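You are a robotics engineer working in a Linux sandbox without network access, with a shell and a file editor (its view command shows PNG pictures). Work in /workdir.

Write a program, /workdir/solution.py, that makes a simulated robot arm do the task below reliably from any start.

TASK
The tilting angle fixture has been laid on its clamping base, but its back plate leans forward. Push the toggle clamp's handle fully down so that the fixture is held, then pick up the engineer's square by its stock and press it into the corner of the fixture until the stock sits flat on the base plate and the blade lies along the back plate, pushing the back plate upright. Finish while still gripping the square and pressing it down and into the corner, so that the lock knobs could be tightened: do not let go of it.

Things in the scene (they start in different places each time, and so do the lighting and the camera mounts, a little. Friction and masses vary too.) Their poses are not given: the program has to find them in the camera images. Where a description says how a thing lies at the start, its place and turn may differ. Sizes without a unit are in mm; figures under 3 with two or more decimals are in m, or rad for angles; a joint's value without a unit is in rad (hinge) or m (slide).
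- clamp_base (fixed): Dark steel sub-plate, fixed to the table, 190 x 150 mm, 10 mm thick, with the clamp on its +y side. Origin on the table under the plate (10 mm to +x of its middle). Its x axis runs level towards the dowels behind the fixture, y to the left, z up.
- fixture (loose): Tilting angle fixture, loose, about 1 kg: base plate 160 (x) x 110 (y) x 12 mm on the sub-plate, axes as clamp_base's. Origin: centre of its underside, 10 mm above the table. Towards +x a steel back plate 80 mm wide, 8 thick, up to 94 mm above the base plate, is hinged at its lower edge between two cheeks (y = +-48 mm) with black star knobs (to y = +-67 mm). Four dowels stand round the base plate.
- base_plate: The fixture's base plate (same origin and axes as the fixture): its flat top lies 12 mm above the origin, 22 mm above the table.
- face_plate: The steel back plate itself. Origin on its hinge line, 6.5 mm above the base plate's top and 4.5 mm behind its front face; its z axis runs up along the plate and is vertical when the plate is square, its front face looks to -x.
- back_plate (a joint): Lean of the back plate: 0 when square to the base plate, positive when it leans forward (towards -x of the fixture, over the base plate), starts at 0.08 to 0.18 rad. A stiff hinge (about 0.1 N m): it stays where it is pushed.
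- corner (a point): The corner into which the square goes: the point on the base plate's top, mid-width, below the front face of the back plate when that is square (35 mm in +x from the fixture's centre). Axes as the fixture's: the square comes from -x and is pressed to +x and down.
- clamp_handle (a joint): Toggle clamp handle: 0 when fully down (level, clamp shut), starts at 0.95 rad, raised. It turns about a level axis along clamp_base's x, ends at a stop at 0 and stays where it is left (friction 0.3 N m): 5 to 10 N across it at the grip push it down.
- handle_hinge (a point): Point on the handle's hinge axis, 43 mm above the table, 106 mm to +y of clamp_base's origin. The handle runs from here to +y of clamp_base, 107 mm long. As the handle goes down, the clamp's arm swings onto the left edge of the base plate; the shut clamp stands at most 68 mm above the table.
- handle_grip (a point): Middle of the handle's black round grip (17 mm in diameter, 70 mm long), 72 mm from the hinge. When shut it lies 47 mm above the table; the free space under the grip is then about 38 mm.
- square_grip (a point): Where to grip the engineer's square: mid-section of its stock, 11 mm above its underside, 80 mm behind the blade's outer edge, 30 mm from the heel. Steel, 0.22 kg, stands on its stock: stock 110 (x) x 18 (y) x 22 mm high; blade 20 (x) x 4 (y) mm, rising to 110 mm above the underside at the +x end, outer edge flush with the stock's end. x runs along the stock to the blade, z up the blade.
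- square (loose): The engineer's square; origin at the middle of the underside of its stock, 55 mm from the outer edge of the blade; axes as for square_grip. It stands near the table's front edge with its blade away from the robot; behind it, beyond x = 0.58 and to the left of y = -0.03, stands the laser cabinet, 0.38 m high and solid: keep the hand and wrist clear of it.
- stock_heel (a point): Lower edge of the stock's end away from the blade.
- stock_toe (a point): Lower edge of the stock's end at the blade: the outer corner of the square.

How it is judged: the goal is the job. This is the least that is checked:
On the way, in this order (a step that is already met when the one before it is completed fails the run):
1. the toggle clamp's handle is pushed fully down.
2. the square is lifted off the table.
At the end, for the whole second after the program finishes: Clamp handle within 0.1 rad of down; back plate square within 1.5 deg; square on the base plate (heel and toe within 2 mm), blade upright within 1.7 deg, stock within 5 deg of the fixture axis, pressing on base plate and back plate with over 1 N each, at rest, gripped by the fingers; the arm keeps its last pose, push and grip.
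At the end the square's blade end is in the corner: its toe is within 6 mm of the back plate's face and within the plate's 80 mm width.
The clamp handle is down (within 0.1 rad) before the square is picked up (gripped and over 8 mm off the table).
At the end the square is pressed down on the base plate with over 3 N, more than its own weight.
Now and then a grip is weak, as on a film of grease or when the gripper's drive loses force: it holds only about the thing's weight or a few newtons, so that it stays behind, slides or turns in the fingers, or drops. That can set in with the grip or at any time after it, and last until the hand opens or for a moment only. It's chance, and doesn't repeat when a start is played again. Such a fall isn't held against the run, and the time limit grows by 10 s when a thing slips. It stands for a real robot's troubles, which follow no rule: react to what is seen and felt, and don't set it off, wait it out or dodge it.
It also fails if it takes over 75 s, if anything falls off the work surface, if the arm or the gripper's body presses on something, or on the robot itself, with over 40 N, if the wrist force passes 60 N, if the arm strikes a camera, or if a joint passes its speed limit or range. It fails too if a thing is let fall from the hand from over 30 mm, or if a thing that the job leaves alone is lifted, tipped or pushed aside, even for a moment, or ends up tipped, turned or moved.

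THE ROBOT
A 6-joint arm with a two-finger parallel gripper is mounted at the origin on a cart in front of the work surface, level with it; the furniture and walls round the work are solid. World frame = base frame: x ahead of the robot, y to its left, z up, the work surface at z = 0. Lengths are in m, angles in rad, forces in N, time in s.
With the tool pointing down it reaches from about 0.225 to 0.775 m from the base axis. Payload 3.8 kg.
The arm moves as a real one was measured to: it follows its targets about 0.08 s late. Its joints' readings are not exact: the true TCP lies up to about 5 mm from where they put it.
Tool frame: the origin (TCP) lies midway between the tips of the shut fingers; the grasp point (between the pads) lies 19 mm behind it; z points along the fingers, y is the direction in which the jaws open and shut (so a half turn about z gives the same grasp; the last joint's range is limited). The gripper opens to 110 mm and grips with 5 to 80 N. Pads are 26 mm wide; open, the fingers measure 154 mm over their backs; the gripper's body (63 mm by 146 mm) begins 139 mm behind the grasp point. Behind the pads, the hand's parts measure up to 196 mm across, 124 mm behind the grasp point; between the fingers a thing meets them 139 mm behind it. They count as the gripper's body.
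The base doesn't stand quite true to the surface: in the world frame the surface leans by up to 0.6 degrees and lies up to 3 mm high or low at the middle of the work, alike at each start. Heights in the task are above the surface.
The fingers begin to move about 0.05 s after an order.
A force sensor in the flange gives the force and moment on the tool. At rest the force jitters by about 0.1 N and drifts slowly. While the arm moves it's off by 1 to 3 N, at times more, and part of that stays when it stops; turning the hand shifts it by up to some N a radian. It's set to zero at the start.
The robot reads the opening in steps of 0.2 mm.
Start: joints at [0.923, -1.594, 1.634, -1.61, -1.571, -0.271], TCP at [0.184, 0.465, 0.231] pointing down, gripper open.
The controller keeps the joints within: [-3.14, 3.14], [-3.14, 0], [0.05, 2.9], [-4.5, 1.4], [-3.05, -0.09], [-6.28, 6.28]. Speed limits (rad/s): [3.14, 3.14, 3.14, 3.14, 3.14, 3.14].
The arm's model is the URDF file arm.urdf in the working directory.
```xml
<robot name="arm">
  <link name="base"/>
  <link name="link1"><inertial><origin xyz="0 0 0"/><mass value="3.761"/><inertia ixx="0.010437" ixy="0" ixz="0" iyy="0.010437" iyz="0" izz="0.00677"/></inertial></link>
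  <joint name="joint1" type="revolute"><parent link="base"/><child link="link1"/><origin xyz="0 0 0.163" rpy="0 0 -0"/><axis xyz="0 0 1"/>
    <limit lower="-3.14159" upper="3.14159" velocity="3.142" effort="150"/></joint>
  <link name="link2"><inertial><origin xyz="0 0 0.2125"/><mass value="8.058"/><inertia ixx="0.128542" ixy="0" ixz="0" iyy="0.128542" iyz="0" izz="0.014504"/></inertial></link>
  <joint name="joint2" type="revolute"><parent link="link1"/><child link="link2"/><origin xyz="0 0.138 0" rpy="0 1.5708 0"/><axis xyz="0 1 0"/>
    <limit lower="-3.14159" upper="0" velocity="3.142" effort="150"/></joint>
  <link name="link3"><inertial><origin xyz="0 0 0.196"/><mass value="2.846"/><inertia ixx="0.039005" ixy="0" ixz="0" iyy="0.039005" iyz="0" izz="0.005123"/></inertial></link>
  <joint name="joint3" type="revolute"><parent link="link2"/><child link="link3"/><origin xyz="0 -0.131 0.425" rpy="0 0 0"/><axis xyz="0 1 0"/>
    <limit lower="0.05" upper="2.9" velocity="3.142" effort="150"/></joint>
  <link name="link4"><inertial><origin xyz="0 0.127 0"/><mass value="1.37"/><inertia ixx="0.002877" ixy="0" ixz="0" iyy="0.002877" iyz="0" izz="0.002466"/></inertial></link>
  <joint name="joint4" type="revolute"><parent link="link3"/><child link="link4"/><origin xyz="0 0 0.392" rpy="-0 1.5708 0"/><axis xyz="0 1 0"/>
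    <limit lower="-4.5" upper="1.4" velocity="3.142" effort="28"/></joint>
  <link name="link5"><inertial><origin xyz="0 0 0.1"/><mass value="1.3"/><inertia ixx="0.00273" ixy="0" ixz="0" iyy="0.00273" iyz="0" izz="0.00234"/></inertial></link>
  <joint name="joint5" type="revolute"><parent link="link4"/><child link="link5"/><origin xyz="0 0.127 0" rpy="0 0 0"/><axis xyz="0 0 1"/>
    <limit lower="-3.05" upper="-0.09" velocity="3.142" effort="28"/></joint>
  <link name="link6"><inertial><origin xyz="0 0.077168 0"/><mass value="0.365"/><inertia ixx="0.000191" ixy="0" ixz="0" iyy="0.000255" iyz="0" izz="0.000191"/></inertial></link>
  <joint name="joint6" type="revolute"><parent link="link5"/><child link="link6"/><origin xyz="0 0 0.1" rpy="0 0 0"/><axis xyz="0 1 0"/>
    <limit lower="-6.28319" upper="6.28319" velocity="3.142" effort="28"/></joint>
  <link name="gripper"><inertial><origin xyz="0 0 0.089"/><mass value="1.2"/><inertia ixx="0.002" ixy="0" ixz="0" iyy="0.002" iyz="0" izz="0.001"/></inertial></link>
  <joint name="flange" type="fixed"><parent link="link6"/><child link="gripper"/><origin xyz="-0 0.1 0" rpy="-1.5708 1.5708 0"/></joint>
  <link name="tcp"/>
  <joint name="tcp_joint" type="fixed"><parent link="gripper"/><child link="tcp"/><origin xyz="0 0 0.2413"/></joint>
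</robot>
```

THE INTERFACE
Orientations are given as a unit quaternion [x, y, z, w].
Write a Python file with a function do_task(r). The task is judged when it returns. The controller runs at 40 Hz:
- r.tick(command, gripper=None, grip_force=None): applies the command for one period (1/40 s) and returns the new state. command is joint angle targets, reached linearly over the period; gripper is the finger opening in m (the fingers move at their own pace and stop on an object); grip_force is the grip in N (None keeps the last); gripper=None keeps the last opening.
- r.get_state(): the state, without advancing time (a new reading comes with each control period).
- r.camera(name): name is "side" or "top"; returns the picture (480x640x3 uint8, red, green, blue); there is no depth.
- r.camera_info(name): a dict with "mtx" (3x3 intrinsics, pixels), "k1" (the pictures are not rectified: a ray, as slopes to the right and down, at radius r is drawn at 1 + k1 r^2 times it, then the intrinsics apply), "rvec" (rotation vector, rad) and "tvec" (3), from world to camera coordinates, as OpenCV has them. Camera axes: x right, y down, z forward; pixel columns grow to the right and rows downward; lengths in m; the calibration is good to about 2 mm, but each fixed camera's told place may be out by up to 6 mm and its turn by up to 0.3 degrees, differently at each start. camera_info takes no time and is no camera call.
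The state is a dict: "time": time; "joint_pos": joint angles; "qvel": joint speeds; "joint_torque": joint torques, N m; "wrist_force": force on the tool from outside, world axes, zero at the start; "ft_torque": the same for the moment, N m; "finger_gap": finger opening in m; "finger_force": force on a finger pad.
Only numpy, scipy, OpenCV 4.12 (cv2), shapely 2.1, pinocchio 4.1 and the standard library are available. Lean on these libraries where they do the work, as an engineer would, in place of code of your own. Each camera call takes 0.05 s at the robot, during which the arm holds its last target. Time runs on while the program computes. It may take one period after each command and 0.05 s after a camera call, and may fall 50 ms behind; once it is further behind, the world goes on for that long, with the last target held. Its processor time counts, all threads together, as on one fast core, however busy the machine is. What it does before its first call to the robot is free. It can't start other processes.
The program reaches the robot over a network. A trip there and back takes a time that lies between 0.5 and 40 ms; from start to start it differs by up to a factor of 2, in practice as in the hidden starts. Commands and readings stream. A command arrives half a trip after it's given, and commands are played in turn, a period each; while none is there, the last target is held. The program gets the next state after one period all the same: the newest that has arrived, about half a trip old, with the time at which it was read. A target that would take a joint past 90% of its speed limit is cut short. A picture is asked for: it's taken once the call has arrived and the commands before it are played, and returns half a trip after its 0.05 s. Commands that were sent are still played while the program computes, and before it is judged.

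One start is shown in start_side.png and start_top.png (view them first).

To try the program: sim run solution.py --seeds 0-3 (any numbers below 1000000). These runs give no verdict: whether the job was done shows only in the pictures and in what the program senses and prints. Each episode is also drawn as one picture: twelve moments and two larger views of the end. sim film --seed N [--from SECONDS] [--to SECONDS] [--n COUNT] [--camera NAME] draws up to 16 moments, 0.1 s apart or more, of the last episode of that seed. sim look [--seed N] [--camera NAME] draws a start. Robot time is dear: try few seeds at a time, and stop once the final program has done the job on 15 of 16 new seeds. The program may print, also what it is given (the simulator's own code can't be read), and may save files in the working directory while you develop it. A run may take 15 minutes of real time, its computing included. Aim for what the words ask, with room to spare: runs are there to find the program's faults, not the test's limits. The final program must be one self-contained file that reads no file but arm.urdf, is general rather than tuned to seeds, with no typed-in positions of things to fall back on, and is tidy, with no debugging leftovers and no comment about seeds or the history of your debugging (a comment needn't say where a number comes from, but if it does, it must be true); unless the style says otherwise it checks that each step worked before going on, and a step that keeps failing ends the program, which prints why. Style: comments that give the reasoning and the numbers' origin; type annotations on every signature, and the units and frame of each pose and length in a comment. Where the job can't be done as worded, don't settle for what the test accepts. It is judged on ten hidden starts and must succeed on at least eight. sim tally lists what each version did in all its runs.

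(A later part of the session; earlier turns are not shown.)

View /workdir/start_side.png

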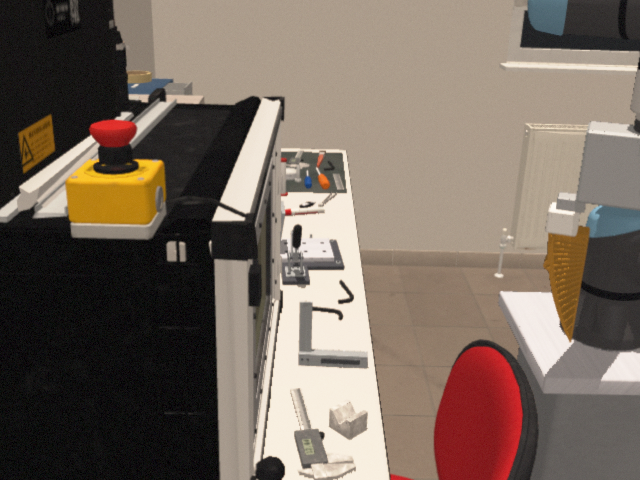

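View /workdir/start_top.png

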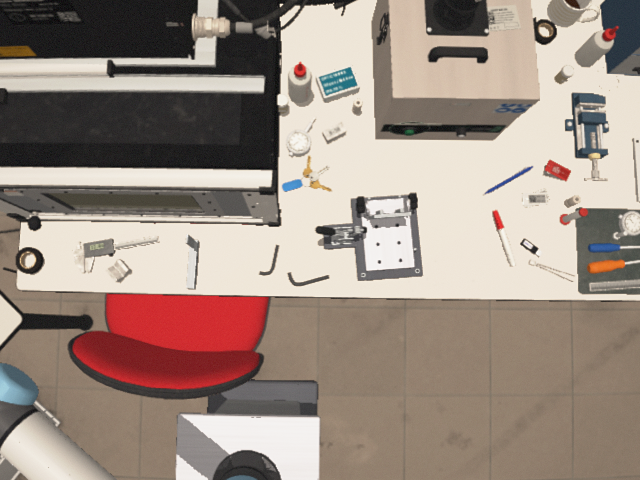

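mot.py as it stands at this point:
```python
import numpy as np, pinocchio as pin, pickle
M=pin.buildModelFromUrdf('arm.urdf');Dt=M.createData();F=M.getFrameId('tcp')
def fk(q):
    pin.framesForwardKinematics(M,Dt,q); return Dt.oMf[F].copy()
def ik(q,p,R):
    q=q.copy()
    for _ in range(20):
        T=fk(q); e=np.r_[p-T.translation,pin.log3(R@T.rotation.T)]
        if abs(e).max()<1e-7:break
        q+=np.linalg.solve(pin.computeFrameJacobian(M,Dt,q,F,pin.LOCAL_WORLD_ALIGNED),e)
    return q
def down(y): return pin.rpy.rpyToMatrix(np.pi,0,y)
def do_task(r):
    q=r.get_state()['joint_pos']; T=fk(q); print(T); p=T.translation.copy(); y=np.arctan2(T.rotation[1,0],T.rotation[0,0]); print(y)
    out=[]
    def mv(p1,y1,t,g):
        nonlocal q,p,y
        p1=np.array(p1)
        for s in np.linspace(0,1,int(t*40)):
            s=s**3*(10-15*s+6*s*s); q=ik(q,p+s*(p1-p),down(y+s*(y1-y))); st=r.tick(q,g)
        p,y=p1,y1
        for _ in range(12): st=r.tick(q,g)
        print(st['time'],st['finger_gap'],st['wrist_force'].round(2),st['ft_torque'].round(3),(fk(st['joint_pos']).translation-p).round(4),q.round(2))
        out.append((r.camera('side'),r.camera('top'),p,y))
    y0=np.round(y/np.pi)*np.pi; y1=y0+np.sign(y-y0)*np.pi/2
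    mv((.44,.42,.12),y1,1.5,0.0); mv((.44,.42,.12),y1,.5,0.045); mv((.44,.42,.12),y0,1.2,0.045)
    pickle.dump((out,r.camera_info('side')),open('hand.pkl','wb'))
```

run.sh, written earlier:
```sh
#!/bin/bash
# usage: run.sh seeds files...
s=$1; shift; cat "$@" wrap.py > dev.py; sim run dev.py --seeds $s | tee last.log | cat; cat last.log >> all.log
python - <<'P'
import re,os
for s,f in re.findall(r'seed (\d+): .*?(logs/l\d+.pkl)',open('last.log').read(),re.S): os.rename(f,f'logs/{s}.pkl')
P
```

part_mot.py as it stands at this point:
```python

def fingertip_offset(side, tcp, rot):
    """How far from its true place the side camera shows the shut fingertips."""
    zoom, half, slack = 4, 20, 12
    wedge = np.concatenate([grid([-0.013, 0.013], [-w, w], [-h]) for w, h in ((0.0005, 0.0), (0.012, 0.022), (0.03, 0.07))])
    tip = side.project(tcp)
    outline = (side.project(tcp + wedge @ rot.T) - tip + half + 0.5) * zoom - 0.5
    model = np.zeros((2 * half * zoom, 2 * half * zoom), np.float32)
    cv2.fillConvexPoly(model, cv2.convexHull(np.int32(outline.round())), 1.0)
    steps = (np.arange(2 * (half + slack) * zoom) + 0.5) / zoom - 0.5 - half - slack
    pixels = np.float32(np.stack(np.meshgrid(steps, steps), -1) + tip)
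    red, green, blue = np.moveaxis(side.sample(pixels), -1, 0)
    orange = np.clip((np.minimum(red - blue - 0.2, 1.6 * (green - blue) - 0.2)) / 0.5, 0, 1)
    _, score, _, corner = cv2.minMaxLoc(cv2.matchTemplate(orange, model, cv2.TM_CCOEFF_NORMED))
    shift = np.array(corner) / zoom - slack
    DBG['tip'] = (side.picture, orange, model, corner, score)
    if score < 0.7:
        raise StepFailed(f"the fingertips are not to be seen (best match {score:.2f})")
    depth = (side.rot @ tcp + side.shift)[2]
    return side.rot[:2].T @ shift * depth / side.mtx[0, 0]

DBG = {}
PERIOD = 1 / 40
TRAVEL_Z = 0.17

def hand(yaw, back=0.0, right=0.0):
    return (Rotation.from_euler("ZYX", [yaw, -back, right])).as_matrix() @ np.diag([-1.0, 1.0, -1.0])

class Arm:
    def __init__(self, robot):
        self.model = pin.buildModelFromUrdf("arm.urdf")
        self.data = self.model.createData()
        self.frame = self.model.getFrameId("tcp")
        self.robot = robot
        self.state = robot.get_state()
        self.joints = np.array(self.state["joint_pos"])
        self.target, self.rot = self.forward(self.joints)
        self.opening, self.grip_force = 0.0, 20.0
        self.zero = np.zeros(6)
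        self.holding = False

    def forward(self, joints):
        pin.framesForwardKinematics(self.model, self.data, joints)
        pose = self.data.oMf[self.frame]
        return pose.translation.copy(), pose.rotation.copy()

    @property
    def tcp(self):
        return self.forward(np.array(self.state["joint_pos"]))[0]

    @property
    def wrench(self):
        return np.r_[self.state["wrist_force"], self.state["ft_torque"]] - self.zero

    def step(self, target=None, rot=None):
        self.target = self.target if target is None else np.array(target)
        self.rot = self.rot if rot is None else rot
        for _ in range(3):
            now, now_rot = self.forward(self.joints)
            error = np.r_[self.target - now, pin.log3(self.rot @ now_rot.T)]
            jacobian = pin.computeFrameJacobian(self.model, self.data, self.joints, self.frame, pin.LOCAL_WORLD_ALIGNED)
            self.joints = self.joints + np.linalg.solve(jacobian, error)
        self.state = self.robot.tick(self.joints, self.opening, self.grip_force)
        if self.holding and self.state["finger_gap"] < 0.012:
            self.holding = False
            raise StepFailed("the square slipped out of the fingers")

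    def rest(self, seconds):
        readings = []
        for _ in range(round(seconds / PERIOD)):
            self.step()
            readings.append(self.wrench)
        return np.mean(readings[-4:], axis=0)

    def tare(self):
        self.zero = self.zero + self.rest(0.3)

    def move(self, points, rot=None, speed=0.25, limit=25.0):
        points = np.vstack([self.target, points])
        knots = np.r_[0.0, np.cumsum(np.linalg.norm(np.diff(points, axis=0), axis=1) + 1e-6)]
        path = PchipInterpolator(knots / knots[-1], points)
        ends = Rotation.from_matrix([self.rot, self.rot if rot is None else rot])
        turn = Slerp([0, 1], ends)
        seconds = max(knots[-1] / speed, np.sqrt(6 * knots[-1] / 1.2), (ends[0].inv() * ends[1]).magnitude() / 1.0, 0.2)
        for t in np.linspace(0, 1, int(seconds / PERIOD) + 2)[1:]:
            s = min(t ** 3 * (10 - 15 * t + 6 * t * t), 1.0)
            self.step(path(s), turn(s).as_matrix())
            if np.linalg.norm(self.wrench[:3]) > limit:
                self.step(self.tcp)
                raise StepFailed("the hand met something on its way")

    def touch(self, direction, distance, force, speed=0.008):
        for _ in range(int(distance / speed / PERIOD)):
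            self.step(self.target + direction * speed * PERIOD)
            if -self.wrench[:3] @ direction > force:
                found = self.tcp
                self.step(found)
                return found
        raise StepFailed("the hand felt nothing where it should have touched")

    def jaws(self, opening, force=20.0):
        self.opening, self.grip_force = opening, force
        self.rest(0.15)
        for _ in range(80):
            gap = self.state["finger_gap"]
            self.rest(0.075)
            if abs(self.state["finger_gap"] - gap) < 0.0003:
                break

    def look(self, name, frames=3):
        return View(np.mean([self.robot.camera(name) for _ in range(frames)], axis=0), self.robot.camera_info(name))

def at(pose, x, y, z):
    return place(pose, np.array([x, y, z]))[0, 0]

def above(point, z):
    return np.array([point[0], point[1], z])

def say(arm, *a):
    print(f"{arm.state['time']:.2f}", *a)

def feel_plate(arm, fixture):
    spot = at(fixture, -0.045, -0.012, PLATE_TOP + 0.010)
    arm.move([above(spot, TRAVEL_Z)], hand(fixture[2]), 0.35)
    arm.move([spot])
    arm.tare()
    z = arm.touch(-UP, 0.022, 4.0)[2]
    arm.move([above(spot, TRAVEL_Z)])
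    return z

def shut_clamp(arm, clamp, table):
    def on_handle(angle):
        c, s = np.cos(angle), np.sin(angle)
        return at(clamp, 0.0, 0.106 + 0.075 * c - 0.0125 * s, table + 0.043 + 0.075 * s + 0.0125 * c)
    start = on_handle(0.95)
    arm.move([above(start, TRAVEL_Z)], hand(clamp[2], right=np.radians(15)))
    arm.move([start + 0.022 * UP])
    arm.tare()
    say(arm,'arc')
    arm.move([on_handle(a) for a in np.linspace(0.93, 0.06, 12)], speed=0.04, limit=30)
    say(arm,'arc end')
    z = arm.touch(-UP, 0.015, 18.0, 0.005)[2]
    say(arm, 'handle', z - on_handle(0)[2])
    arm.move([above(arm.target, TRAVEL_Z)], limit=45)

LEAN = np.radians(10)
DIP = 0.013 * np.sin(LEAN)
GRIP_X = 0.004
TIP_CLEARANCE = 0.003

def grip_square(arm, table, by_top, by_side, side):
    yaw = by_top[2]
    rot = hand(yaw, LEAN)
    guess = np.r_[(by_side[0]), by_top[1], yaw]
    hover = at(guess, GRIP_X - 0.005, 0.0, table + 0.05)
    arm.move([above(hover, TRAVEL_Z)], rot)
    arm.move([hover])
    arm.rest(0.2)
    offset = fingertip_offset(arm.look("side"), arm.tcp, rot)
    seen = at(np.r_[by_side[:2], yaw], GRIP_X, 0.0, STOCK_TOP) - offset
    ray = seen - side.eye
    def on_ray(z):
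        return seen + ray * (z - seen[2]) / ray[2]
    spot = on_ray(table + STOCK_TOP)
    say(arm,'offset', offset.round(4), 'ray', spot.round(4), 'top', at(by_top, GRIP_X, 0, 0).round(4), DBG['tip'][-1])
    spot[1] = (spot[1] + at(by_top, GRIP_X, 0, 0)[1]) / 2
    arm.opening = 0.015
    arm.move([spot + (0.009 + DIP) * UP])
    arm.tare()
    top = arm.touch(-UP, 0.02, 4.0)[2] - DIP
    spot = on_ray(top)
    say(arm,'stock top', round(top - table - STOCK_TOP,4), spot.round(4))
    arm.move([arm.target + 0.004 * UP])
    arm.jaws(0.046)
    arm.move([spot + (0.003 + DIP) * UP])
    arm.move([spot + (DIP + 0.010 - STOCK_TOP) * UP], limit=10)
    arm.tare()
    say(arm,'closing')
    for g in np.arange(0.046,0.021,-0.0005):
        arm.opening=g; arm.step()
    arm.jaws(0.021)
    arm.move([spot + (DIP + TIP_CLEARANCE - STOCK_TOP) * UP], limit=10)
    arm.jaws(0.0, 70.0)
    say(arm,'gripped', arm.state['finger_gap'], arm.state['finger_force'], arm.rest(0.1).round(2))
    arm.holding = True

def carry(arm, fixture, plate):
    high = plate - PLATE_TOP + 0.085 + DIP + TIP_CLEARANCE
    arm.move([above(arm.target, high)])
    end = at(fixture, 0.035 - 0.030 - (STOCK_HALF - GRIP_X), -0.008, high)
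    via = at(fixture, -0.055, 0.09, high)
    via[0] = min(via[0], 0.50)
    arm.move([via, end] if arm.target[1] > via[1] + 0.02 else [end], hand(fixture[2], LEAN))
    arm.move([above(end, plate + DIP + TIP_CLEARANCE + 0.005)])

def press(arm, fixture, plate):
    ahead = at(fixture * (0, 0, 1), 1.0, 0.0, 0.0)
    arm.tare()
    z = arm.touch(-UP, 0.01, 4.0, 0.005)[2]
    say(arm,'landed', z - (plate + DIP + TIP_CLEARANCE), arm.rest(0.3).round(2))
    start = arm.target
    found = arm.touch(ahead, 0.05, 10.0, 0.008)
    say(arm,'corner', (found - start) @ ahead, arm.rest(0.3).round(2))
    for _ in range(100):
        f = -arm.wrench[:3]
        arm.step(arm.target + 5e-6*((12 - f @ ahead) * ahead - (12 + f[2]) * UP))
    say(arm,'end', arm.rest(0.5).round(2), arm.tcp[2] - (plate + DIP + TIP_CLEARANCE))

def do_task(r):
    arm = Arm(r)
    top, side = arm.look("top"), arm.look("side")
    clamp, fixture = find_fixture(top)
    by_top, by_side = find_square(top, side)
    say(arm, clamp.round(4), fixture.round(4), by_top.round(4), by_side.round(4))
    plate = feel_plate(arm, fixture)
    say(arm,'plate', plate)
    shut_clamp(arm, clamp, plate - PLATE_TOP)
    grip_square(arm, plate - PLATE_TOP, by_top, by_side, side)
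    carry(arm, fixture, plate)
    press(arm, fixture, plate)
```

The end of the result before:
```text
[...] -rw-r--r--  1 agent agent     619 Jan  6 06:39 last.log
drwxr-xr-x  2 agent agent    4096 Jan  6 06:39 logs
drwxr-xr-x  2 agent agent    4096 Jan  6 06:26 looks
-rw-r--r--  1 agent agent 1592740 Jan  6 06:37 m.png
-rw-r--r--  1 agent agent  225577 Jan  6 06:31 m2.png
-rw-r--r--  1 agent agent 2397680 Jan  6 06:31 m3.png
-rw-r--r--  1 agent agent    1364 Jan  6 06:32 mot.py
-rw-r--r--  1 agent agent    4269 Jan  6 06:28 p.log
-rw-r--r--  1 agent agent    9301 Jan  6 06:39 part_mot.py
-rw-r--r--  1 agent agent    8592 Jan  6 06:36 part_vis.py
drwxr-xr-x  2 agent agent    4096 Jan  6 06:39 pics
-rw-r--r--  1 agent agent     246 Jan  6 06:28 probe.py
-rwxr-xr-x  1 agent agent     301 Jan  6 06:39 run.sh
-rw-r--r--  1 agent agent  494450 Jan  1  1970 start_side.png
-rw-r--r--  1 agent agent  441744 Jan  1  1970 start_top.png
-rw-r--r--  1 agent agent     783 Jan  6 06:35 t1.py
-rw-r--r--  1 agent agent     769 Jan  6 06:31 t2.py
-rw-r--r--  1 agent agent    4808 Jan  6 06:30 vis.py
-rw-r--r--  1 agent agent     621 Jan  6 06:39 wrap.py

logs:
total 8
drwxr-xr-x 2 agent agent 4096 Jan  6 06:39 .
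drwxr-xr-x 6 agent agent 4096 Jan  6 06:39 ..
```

```bash
cd /workdir; python - <<'E'
s=open('part_mot.py').read()
s=s.replace("    arm.move([above(arm.target, TRAVEL_Z)], limit=45)\n","""    arm.move([above(arm.target, 0.13), (min(arm.target[0], 0.47), arm.target[1], TRAVEL_Z)], limit=45)
""")
open('part_mot.py','w').write(s)
E
cat > pl.py <<'E'
import sys,pickle,numpy as np,cv2,pinocchio as pin
from mot import fk
def get(s):
    d=pickle.load(open(f'logs/{s}.pkl','rb'));L=d['log']
    t=np.array([l[3]['time'] for l in L]);F=np.array([np.r_[l[3]['wrist_force'],l[3]['ft_torque']] for l in L])
    P=np.array([fk(l[3]['joint_pos']).translation for l in L]);T=np.array([fk(l[0]).translation for l in L])
    G=np.array([[l[3]['finger_gap']*1000,l[3]['finger_force']] for l in L]);return d,t,F,P,T,G
def panel(t,Y,name):
    W,H=1500,230;im=np.full((H,W,3),255,np.uint8);lo,hi=Y.min(),Y.max()+1e-9
    X=(60+(t-t[0])/(t[-1]-t[0])*(W-70))
    for k in np.arange(np.ceil(t[0]),t[-1]):
        x=int(np.interp(k,t,X));cv2.line(im,(x,0),(x,H),(225,)*3);cv2.putText(im,'%d'%k,(x,H-3),0,.4,(0,0,0))
    for v in np.linspace(lo,hi,6):
        y=int(H-15-(v-lo)/(hi-lo)*(H-30));cv2.line(im,(60,y),(W,y),(225,)*3);cv2.putText(im,'%.2f'%v,(0,y),0,.4,(0,0,0))
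    for y,c in zip(Y.T,[(0,0,255),(0,160,0),(255,0,0),(0,0,0)]): cv2.polylines(im,[np.c_[X,H-15-(y-lo)/(hi-lo)*(H-30)].astype(np.int32)],False,c,1,cv2.LINE_AA)
    cv2.putText(im,name,(70,14),0,.5,(0,0,0));return im
if __name__=='__main__':
    d,t,F,P,T,G=get(sys.argv[1]);a,b=(float(sys.argv[2]),float(sys.argv[3])) if len(sys.argv)>2 else (0,999);m=(t>a)&(t<b)
    cv2.imwrite('m.png',np.vstack([panel(t[m],F[m,:3],'F'),panel(t[m],F[m,3:],'M'),panel(t[m],np.c_[P[m,2],T[m,2]]*1000,'z, target'),panel(t[m],(P[m,:2]-P[m,:2][0])*1000,'xy'),panel(t[m],G[m],'gap,force')]))
E
touch logs/keep; ./run.sh 0 part_vis.py part_mot.py; python pl.py 0
```

View /workdir/m.png

```text
seed 0: ran (35.52 s, 1.52 s of it while the program computed)
  peaks (forces smoothed over 0.04 s; joint_speed as a share of its limit): {'wrist_N': 18.08, 'joint_speed': 0.59}
  printed:
    0.00 [ 0.5542 -0.3108 -0.2219] [ 0.5501 -0.3097 -0.2261] [0.4723 0.1104 0.1632] [0.4699 0.1267 0.1798]
    7.11 plate 0.02632606832049883
    8.73 arc
    10.96 arc end
    13.11 handle -0.0042987881882960155
    16.23 offset [-0.001   0.0033 -0.0081] ray [0.4746 0.1175 0.0263] top [0.4762 0.111  0.    ] 0.9829930663108826
    18.81 stock top -0.0042 [0.4743 0.1102 0.0222]
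    20.28 closing
    22.31 gripped 0.015438 70.00056069853599 [-1.1   0.03  1.6   0.09  0.21  0.03]
    27.36 landed -0.002299291811400893 [ 0.34 -0.39  1.82 -0.1  -0.27 -0.01]
    31.21 corner 0.027347915282619744 [-3.19  0.93  5.29  0.24  0.63  0.04]
    34.21 end [-11.06   4.74  12.24   1.4    2.83   0.21] -0.0018582228522572505
    logs/l1799217632319755.pkl
seed 0 drawn, picture: /workdir/pics/film_29_0.png
1 run
```

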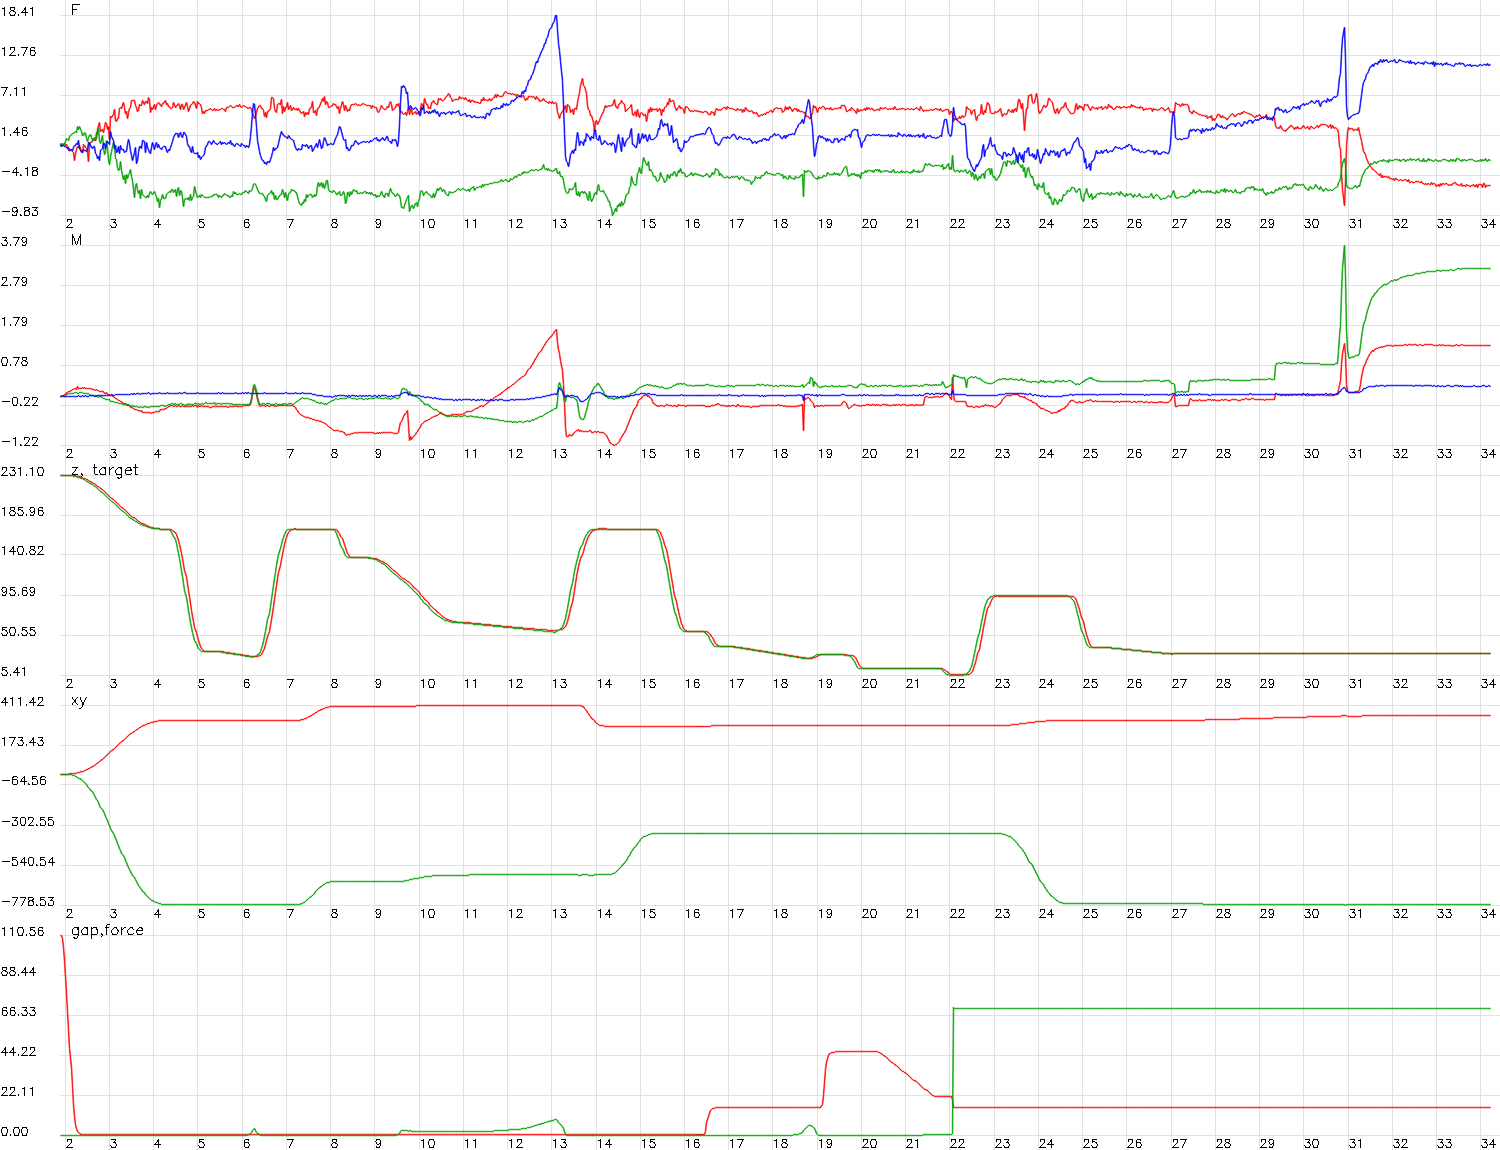

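View /workdir/pics/film_29_0.png

```bash
cd /workdir; python pl.py 0 16.5 23; cp m.png m2.png; python pl.py 0 25 35; python - <<'E'
from pl import *
d,t,F,P,T,G=get(0)
np.set_printoptions(suppress=True,linewidth=200)
for a,b in((6.05,6.4),(18.5,19.0),(26.8,27.2),(30.7,31.1)):
  for i in np.where((t>a)&(t<b))[0]: print(round(t[i],3),F[i].round(2),(P[i]*1e3).round(2),(T[i]*1e3).round(2),G[i].round(1))
  print()
E
```

View /workdir/m2.png

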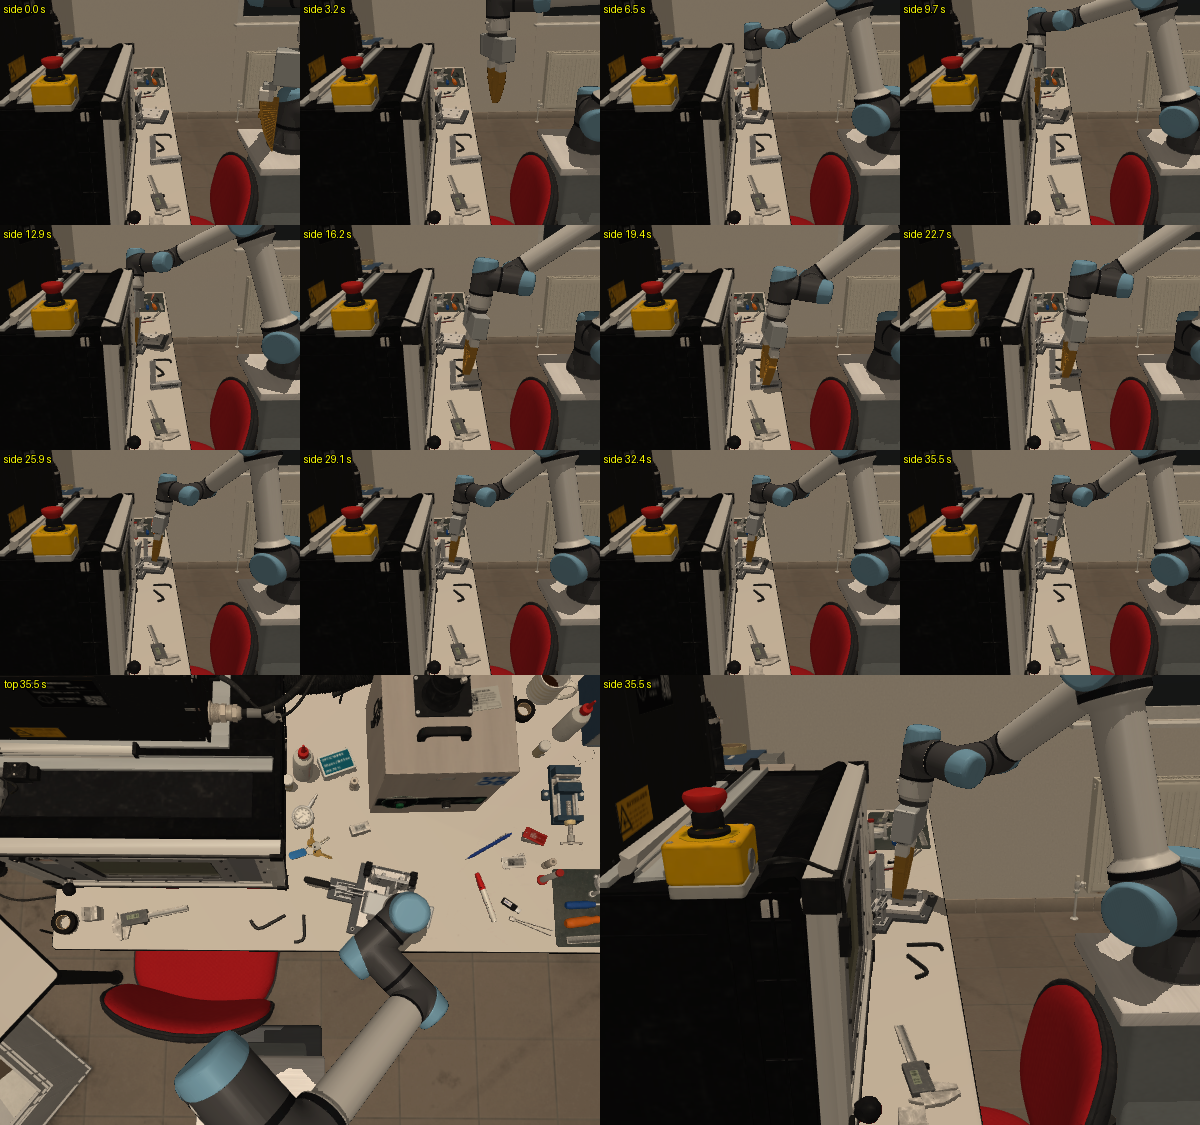

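```text
6.058 [ 5.55 -6.66  0.02 -0.23 -0.2   0.08] [ 503.53 -311.28   27.59] [ 503.54 -311.27   27.  ] [0.5 0. ]
6.083 [ 5.5  -6.34 -0.36 -0.23 -0.2   0.09] [ 503.54 -311.26   27.39] [ 503.54 -311.27   26.8 ] [0.5 0. ]
6.108 [ 5.41 -6.56 -0.04 -0.23 -0.2   0.08] [ 503.53 -311.26   27.19] [ 503.54 -311.27   26.6 ] [0.5 0. ]
6.133 [ 5.24 -6.74 -0.28 -0.23 -0.21  0.09] [ 503.54 -311.28   27.  ] [ 503.54 -311.27   26.4 ] [0.5 0. ]
6.158 [ 5.41 -6.44  0.06 -0.22 -0.19  0.08] [ 503.54 -311.28   26.8 ] [ 503.54 -311.27   26.2 ] [0.5 0.1]
6.183 [ 5.38 -6.51  1.32 -0.2  -0.17  0.08] [ 503.54 -311.27   26.6 ] [ 503.54 -311.27   26.  ] [0.5 0.7]
6.208 [ 5.09 -6.41  2.74 -0.1  -0.05  0.07] [ 503.57 -311.3    26.45] [ 503.54 -311.27   25.8 ] [0.5 1.5]
6.233 [ 4.57 -6.09  4.49  0.05  0.1   0.08] [ 503.6  -311.33   26.33] [ 503.54 -311.27   25.6 ] [0.5 2.3]
6.258 [ 4.15 -5.59  5.92  0.18  0.26  0.08] [ 503.63 -311.37   26.21] [ 503.6  -311.33   26.33] [0.5 3.1]
6.283 [ 3.81 -5.36  5.82  0.23  0.3   0.07] [ 503.64 -311.37   26.2 ] [ 503.6  -311.33   26.36] [0.5 3.5]
6.308 [ 4.04 -5.59  4.42  0.15  0.23  0.08] [ 503.62 -311.36   26.31] [ 503.6  -311.33   26.59] [0.5 2.4]
6.333 [ 4.64 -5.83  2.64  0.08  0.14  0.07] [ 503.64 -311.36   26.47] [ 503.6  -311.33   27.19] [0.5 1.4]
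6.358 [ 5.19 -6.25  0.65 -0.08 -0.02  0.08] [ 503.62 -311.33   26.65] [ 503.6  -311.33   28.27] [0.5 0.6]
6.383 [ 5.69 -6.75 -0.9  -0.24 -0.21  0.08] [ 503.57 -311.3    26.96] [ 503.6  -311.33   29.95] [0.5 0. ]

18.508 [ 5.04 -4.46  1.98 -0.25  0.25  0.02] [474.59 114.25  26.38] [474.59 114.25  25.78] [14.9  0.1]
18.533 [ 5.19 -4.56  2.4  -0.25  0.24  0.02] [474.6  114.25  26.19] [474.59 114.25  25.58] [14.9  0.2]
18.558 [ 4.72 -4.54  2.59 -0.24  0.24  0.02] [474.61 114.25  26.  ] [474.59 114.25  25.38] [14.9  0.3]
18.583 [ 5.11 -4.5   2.89 -0.24  0.24  0.04] [474.63 114.26  25.82] [474.59 114.25  25.18] [14.9  0.5]
18.608 [ 4.73 -4.51  3.03 -0.23  0.26  0.02] [474.66 114.25  25.65] [474.59 114.25  24.98] [14.9  0.7]
18.633 [ 4.81 -4.29  3.1  -0.22  0.26  0.02] [474.69 114.26  25.47] [474.59 114.25  24.78] [14.9  1. ]
18.658 [ 4.74 -4.18  3.68 -0.2   0.29  0.02] [474.71 114.25  25.3 ] [474.59 114.25  24.58] [14.9  1.3]
18.683 [ 4.59 -7.25  3.11 -0.86  0.22 -0.1 ] [474.73 114.19  25.13] [474.59 114.25  24.38] [14.9  2.4]
18.708 [ 4.6  -3.6   3.63 -0.02  0.23  0.05] [474.73 114.26  24.91] [474.59 114.25  24.18] [15.1  3.1]
18.733 [ 4.37 -3.62  4.43 -0.08  0.27  0.04] [474.76 114.3   24.75] [474.59 114.25  23.98] [15.1  3.5]
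18.758 [ 4.1  -3.76  5.03 -0.06  0.29  0.04] [474.79 114.3   24.57] [474.59 114.25  23.78] [15.1  4.1]
18.783 [ 4.09 -3.53  5.76 -0.03  0.32  0.05] [474.81 114.3   24.41] [474.59 114.25  23.58] [15.1  4.6]
18.808 [ 4.13 -3.49  6.49 -0.03  0.35  0.05] [474.85 114.31  24.25] [474.81 114.3   24.41] [15.1  5.1]
18.833 [ 3.76 -3.63  6.04 -0.04  0.32  0.05] [474.87 114.32  24.19] [474.81 114.3   24.46] [15.1  5.5]
18.858 [ 3.86 -3.72  4.59 -0.11  0.48  0.03] [474.86 114.34  24.3 ] [474.81 114.3   24.71] [15.1  5.1]
18.883 [ 4.64 -4.15  2.46 -0.14  0.43  0.04] [474.86 114.33  24.45] [474.81 114.3   25.25] [15.1  4.6]
18.908 [ 5.69 -4.4   0.06 -0.17  0.24  0.03] [474.81 114.33  24.61] [474.81 114.3   26.  ] [15.1  4.1]
18.933 [ 5.32 -4.53 -1.52 -0.28  0.36  0.02] [474.71 114.33  24.87] [474.81 114.3   26.82] [15.1  3.4]
18.958 [ 5.42 -4.63 -0.96 -0.25  0.33  0.02] [474.61 114.32  25.32] [474.81 114.3   27.57] [15.1  2.2]
18.983 [ 5.03 -4.66  0.12 -0.23  0.31  0.04] [474.61 114.31  25.95] [474.81 114.3   28.1 ] [15.1  0.9]

26.808 [ 5.23 -7.56 -1.07 -0.16  0.38  0.04] [ 503.3 -307.    30.2] [ 503.46 -307.15   30.08] [15.4 70. ]
26.833 [ 5.15 -7.44 -0.88 -0.15  0.39  0.05] [ 503.29 -307.01   30.08] [ 503.46 -307.15   29.96] [15.4 70. ]
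26.858 [ 4.96 -7.48 -1.04 -0.15  0.38  0.04] [ 503.3  -307.     29.96] [ 503.46 -307.15   29.83] [15.4 70. ]
26.883 [ 4.93 -7.52 -1.03 -0.15  0.39  0.04] [ 503.3  -307.01   29.84] [ 503.46 -307.15   29.71] [15.4 70. ]
26.908 [ 5.15 -7.21 -1.2  -0.16  0.39  0.05] [ 503.3 -307.    29.7] [ 503.46 -307.15   29.58] [15.4 70. ]
26.933 [ 5.39 -7.13 -1.16 -0.14  0.4   0.03] [ 503.3  -307.01   29.59] [ 503.46 -307.15   29.46] [15.4 70. ]
26.958 [ 4.98 -7.26 -0.66 -0.13  0.39  0.04] [ 503.31 -307.01   29.46] [ 503.46 -307.15   29.33] [15.4 70. ]
26.983 [ 4.63 -7.3   0.24 -0.1   0.35  0.06] [ 503.31 -307.02   29.35] [ 503.46 -307.15   29.21] [15.4 70. ]
27.008 [ 4.8  -7.04  2.54 -0.05  0.32  0.05] [ 503.36 -307.06   29.29] [ 503.46 -307.15   29.08] [15.4 70. ]
27.033 [ 4.61 -6.75  4.02  0.01  0.33  0.07] [ 503.44 -307.11   29.28] [ 503.46 -307.15   28.96] [15.4 70. ]
27.058 [ 4.45 -6.36  4.73  0.05  0.33  0.08] [ 503.5  -307.17   29.26] [ 503.44 -307.11   29.28] [15.4 70. ]
27.083 [ 4.62 -6.74  3.93 -0.    0.3   0.07] [ 503.54 -307.2    29.28] [ 503.44 -307.11   29.28] [15.4 70. ]
27.108 [ 6.02 -7.35  1.12 -0.25  0.07  0.03] [ 503.55 -307.19   29.32] [ 503.44 -307.11   29.28] [15.4 70. ]
27.133 [ 5.72 -7.48  0.9  -0.24  0.13  0.03] [ 503.51 -307.18   29.32] [ 503.44 -307.11   29.28] [15.4 70. ]
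27.158 [ 5.72 -7.42  0.82 -0.23  0.12  0.04] [ 503.5  -307.14   29.31] [ 503.44 -307.11   29.28] [15.4 70. ]
27.183 [ 5.82 -7.35  0.91 -0.23  0.11  0.03] [ 503.48 -307.14   29.32] [ 503.44 -307.11   29.28] [15.4 70. ]

30.708 [ 2.46 -5.93  6.76  0.04  0.82  0.05] [ 529.03 -313.22   29.66] [ 529.56 -313.12   29.28] [15.4 70. ]
30.733 [ 2.39 -5.9   6.87  0.05  0.81  0.06] [ 529.23 -313.26   29.66] [ 529.75 -313.17   29.28] [15.4 70. ]
30.758 [ 2.28 -5.83  7.1   0.03  0.81  0.05] [ 529.42 -313.32   29.67] [ 529.95 -313.21   29.28] [15.4 70. ]
30.783 [ 1.73 -5.19  8.23  0.18  1.13  0.08] [ 529.61 -313.37   29.67] [ 530.14 -313.26   29.28] [15.4 70. ]
30.808 [-0.2  -5.04  9.57  0.28  1.51  0.11] [ 529.73 -313.4    29.66] [ 530.34 -313.3    29.28] [15.4 70. ]
30.833 [-0.48 -4.62 10.2   0.4   1.76  0.12] [ 529.87 -313.46   29.67] [ 530.53 -313.35   29.28] [15.4 70. ]
30.858 [-3.95 -3.39 12.95  0.79  2.6   0.16] [ 529.96 -313.49   29.65] [ 530.73 -313.39   29.28] [15.4 70. ]
30.883 [-6.28 -2.61 15.04  1.06  3.19  0.2 ] [ 530.03 -313.51   29.65] [ 530.92 -313.44   29.28] [15.4 70. ]
30.908 [-8.47 -1.83 16.67  1.31  3.79  0.23] [ 530.09 -313.54   29.65] [ 530.03 -313.51   29.65] [15.4 70. ]
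30.933 [-5.1  -2.7  12.33  1.06  3.01  0.19] [ 530.04 -313.61   29.69] [ 530.03 -313.51   29.65] [15.4 70. ]
30.958 [-0.17 -5.52  5.68  0.28  1.65  0.12] [ 529.95 -313.6    29.74] [ 530.03 -313.51   29.65] [15.4 70. ]
30.983 [ 1.75 -5.97  4.08  0.14  1.18  0.11] [ 529.91 -313.58   29.75] [ 530.03 -313.51   29.65] [15.4 70. ]
31.008 [ 2.48 -5.97  3.67  0.09  1.01  0.1 ] [ 529.89 -313.57   29.75] [ 530.03 -313.51   29.65] [15.4 70. ]
31.033 [ 2.31 -6.14  3.85  0.09  0.95  0.11] [ 529.88 -313.58   29.75] [ 530.03 -313.51   29.65] [15.4 70. ]
31.058 [ 2.43 -6.06  4.13  0.09  0.96  0.1 ] [ 529.88 -313.58   29.74] [ 530.03 -313.51   29.65] [15.4 70. ]
31.083 [ 2.39 -6.05  4.15  0.09  0.97  0.1 ] [ 529.89 -313.57   29.74] [ 530.03 -313.51   29.65] [15.4 70. ]
```

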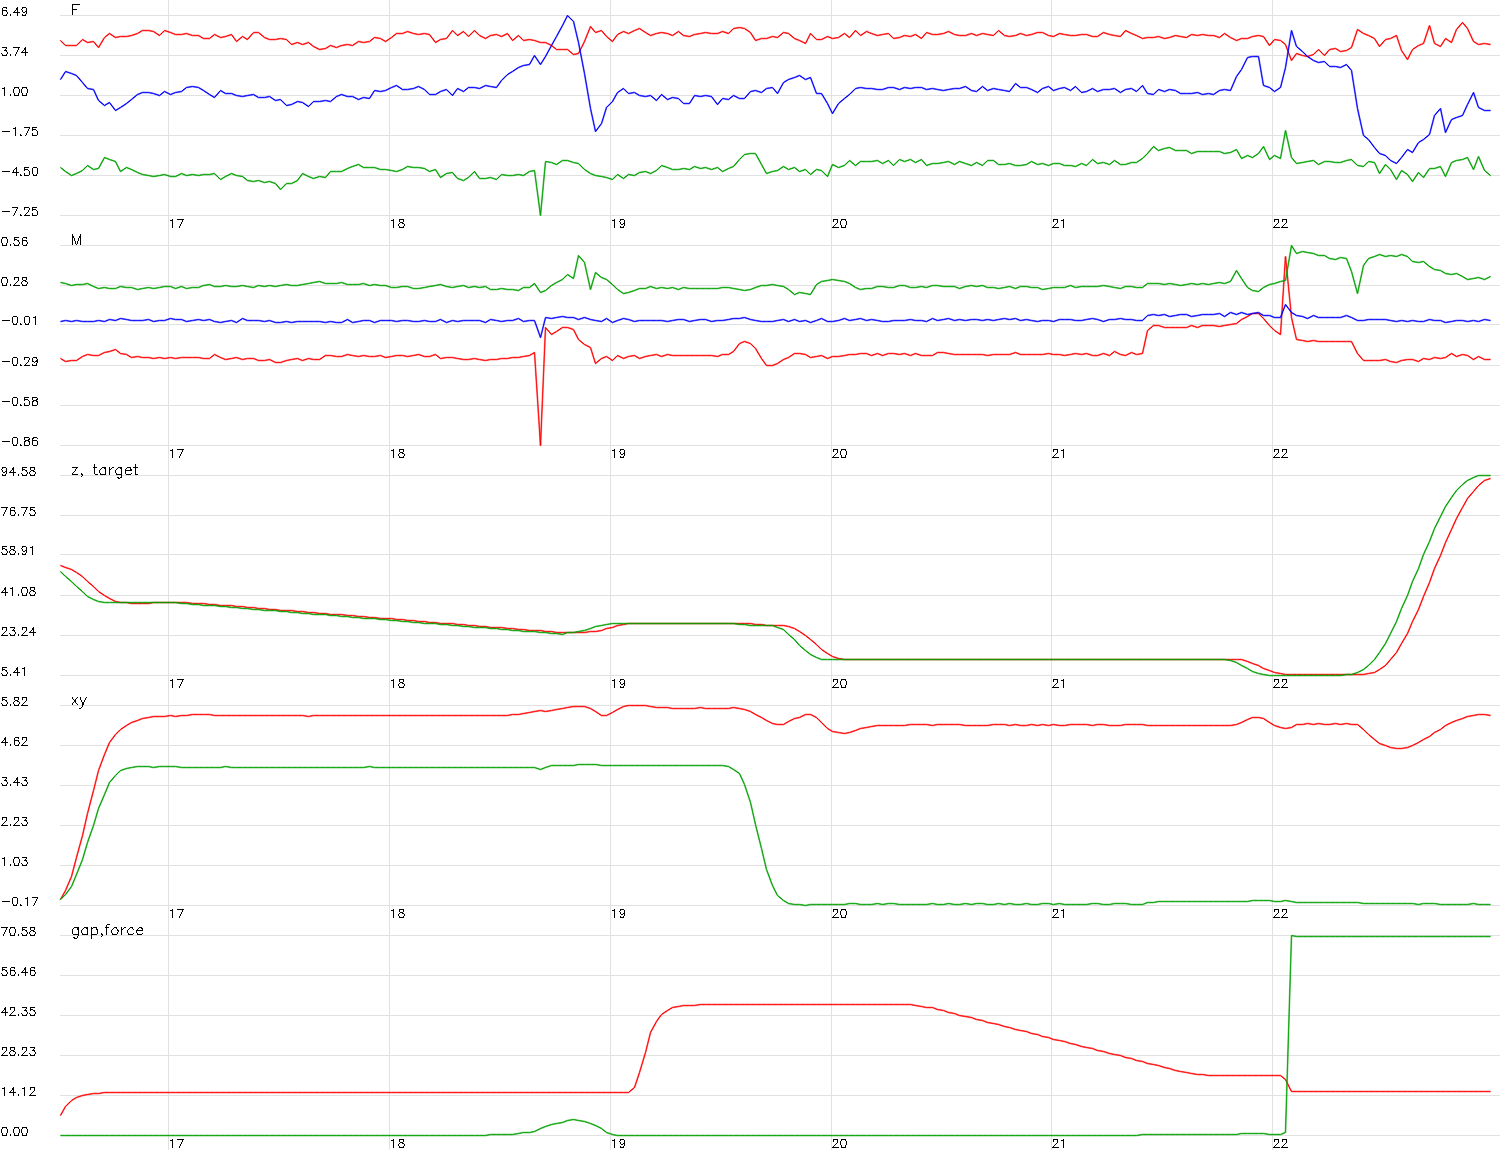

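```bash
cd /workdir; python - <<'E'
s=open('part_mot.py').read()
s=s.replace("""    def jaws(""","""    def feel_height(self, distance):
        for _ in range(int(distance / 0.008 / PERIOD)):
            self.step(self.target - UP * 0.008 * PERIOD)
            if self.state["finger_force"] > 0.15 or self.wrench[2] > 4.0:
                found = self.tcp
                self.move([found + 0.004 * UP])
                return found[2]
        raise StepFailed("the hand felt nothing where it should have touched")

    def jaws(""")
s=s.replace("arm.touch(-UP, 0.022, 4.0)[2]","arm.feel_height(0.022)").replace("arm.touch(-UP, 0.02, 4.0)[2]","arm.feel_height(0.02)").replace("arm.opening = 0.015","arm.opening = 0.006").replace("    arm.move([arm.target + 0.004 * UP])\n","")
open('part_mot.py','w').write(s)
E
cat > exp.py <<'E'

_p0=press
def press(arm, fixture, plate):
    _p0(arm, fixture, plate)
    Rz=Rotation.from_euler('z',fixture[2]).as_matrix(); ahead=Rz[:,0]
    for k,a in enumerate(np.r_[np.linspace(0,1,40),np.linspace(1,-1,80),np.linspace(-1,0,40),np.zeros(20)]):
        f = -arm.wrench[:3]
        arm.step(arm.target + 6e-6*((12 - f @ ahead) * ahead - (12 + f[2]) * UP), hand(fixture[2],LEAN+np.radians(a)))
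        if k%8==0:
            w=arm.wrench; p,R=arm.forward(arm.state['joint_pos'])
            print(round(a,2),np.degrees(Rz.T@pin.log3(R@hand(fixture[2],LEAN).T)).round(2),(Rz.T@w[:3]).round(1),(Rz.T@w[3:]).round(2),(Rz.T@p*1e3).round(2))
    arm.holding=False
    arm.look('side');arm.look('top')
    arm.move([arm.target-0.0004*ahead+0.0003*UP],limit=50); arm.jaws(0.03); arm.move([above(arm.target,0.17)]); arm.move([(0.35,0.1,0.2)]); arm.look('top');arm.look('side')
E
./run.sh 1 part_vis.py part_mot.py exp.py
```

```text
seed 1: ran (44.51 s, 1.71 s of it while the program computed)
  peaks (forces smoothed over 0.04 s; joint_speed as a share of its limit): {'wrist_N': 17.74, 'joint_speed': 0.6}
  printed:
    0.00 [ 0.5484 -0.313  -0.029 ] [ 0.5444 -0.3147 -0.033 ] [ 0.4665  0.0763 -0.3072] [ 0.4699  0.0684 -0.3114]
    7.42 plate 0.026622313865756086
    9.04 arc
    11.27 arc end
    13.54 handle -0.00501715285554008
    16.49 offset [-0.0008  0.0002 -0.0004] ray [0.4749 0.0745 0.0266] top [0.4703 0.0751 0.    ] 0.9808211922645569
    19.04 stock top -0.0028 [0.4746 0.0696 0.0238]
    20.29 closing
    22.32 gripped 0.015438 69.9987565659103 [-0.06 -0.16  1.28  0.01  0.18 -0.02]
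    27.02 landed -0.0009457202573427623 [ 0.45 -0.74  1.58 -0.09 -0.25  0.01]
    31.67 corner 0.033715315682614384 [-3.03 -0.27  3.71  0.05  0.54  0.05]
    34.67 end [-11.78   3.28  12.15   1.19   2.81   0.3 ] -0.0004510442422803393
    0.0 [-0.02  0.07 -0.02] [-11.9   2.9  12.1] [1.08 2.84 0.31] [ 542.26 -305.17   31.43]
    0.21 [-0.03 -0.06 -0.02] [-11.7   2.2  11.9] [0.95 2.88 0.26] [ 542.24 -305.22   31.42]
    0.41 [-0.03 -0.26 -0.02] [-11.4   2.4  12.1] [0.93 2.89 0.26] [ 542.26 -305.22   31.42]
    0.62 [-0.03 -0.47 -0.02] [-11.4   2.6  12. ] [0.93 2.91 0.26] [ 542.3  -305.23   31.44]
    0.82 [-0.03 -0.67 -0.02] [-11.3   2.3  12.3] [0.93 2.96 0.28] [ 542.33 -305.22   31.44]
    1.0 [-0.03 -0.88 -0.02] [-11.1   2.6  12.3] [0.93 2.99 0.28] [ 542.37 -305.23   31.45]
    0.8 [-0.02 -0.79 -0.02] [-12.2   3.2  12.8] [1.1  3.21 0.31] [ 542.34 -305.16   31.42]
    0.59 [-0.02 -0.58 -0.02] [-12.1   3.1  12. ] [1.06 3.22 0.31] [ 542.32 -305.16   31.43]
    0.39 [-0.02 -0.38 -0.02] [-12.4   3.4  12.4] [1.05 3.2  0.31] [ 542.29 -305.16   31.43]
    0.19 [-0.02 -0.18 -0.02] [-12.5   3.   11.9] [1.05 3.18 0.3 ] [ 542.26 -305.16   31.42]
    -0.01 [-0.02  0.03 -0.02] [-12.5   2.6  12.1] [1.07 3.18 0.3 ] [ 542.23 -305.16   31.41]
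    -0.22 [-0.02  0.23 -0.02] [-12.9   2.6  11.8] [1.06 3.14 0.31] [ 542.21 -305.17   31.42]
    -0.42 [-0.02  0.43 -0.02] [-12.6   2.1  11.9] [1.   3.05 0.32] [ 542.18 -305.17   31.41]
    -0.62 [-0.02  0.63 -0.02] [-12.8   2.7  11.8] [1.01 3.05 0.31] [ 542.14 -305.19   31.4 ]
    -0.82 [-0.02  0.83 -0.02] [-12.6   2.6  11.4] [0.98 3.01 0.32] [ 542.12 -305.2    31.39]
    -1.0 [-0.02  1.03 -0.02] [-12.3   2.4  11.3] [0.95 2.99 0.31] [ 542.1  -305.21   31.38]
    -0.79 [-0.03  0.94 -0.02] [-12.1   2.3  11.6] [0.82 2.86 0.27] [ 542.12 -305.28   31.39]
    -0.59 [-0.03  0.74 -0.02] [-11.7   2.4  11.6] [0.83 2.83 0.27] [ 542.15 -305.29   31.4 ]
    -0.38 [-0.03  0.53 -0.02] [-10.9   2.4  11.8] [0.84 2.86 0.26] [ 542.18 -305.28   31.39]
    -0.18 [-0.04  0.33 -0.02] [-11.    2.3  12. ] [0.86 2.92 0.27] [ 542.21 -305.29   31.39]
    0.0 [-0.04  0.12 -0.02] [-11.    2.4  12.3] [0.88 3.   0.28] [ 542.25 -305.29   31.41]
    0.0 [-0.04  0.08 -0.02] [-11.1   2.4  12.4] [0.87 3.09 0.29] [ 542.26 -305.29   31.41]
    0.0 [-0.03  0.08 -0.02] [-11.4   2.7  12.5] [0.89 3.13 0.29] [ 542.28 -305.28   31.41]
    logs/l1799217732598248.pkl
seed 1 drawn, picture: /workdir/pics/film_30_1.png
1 run
```

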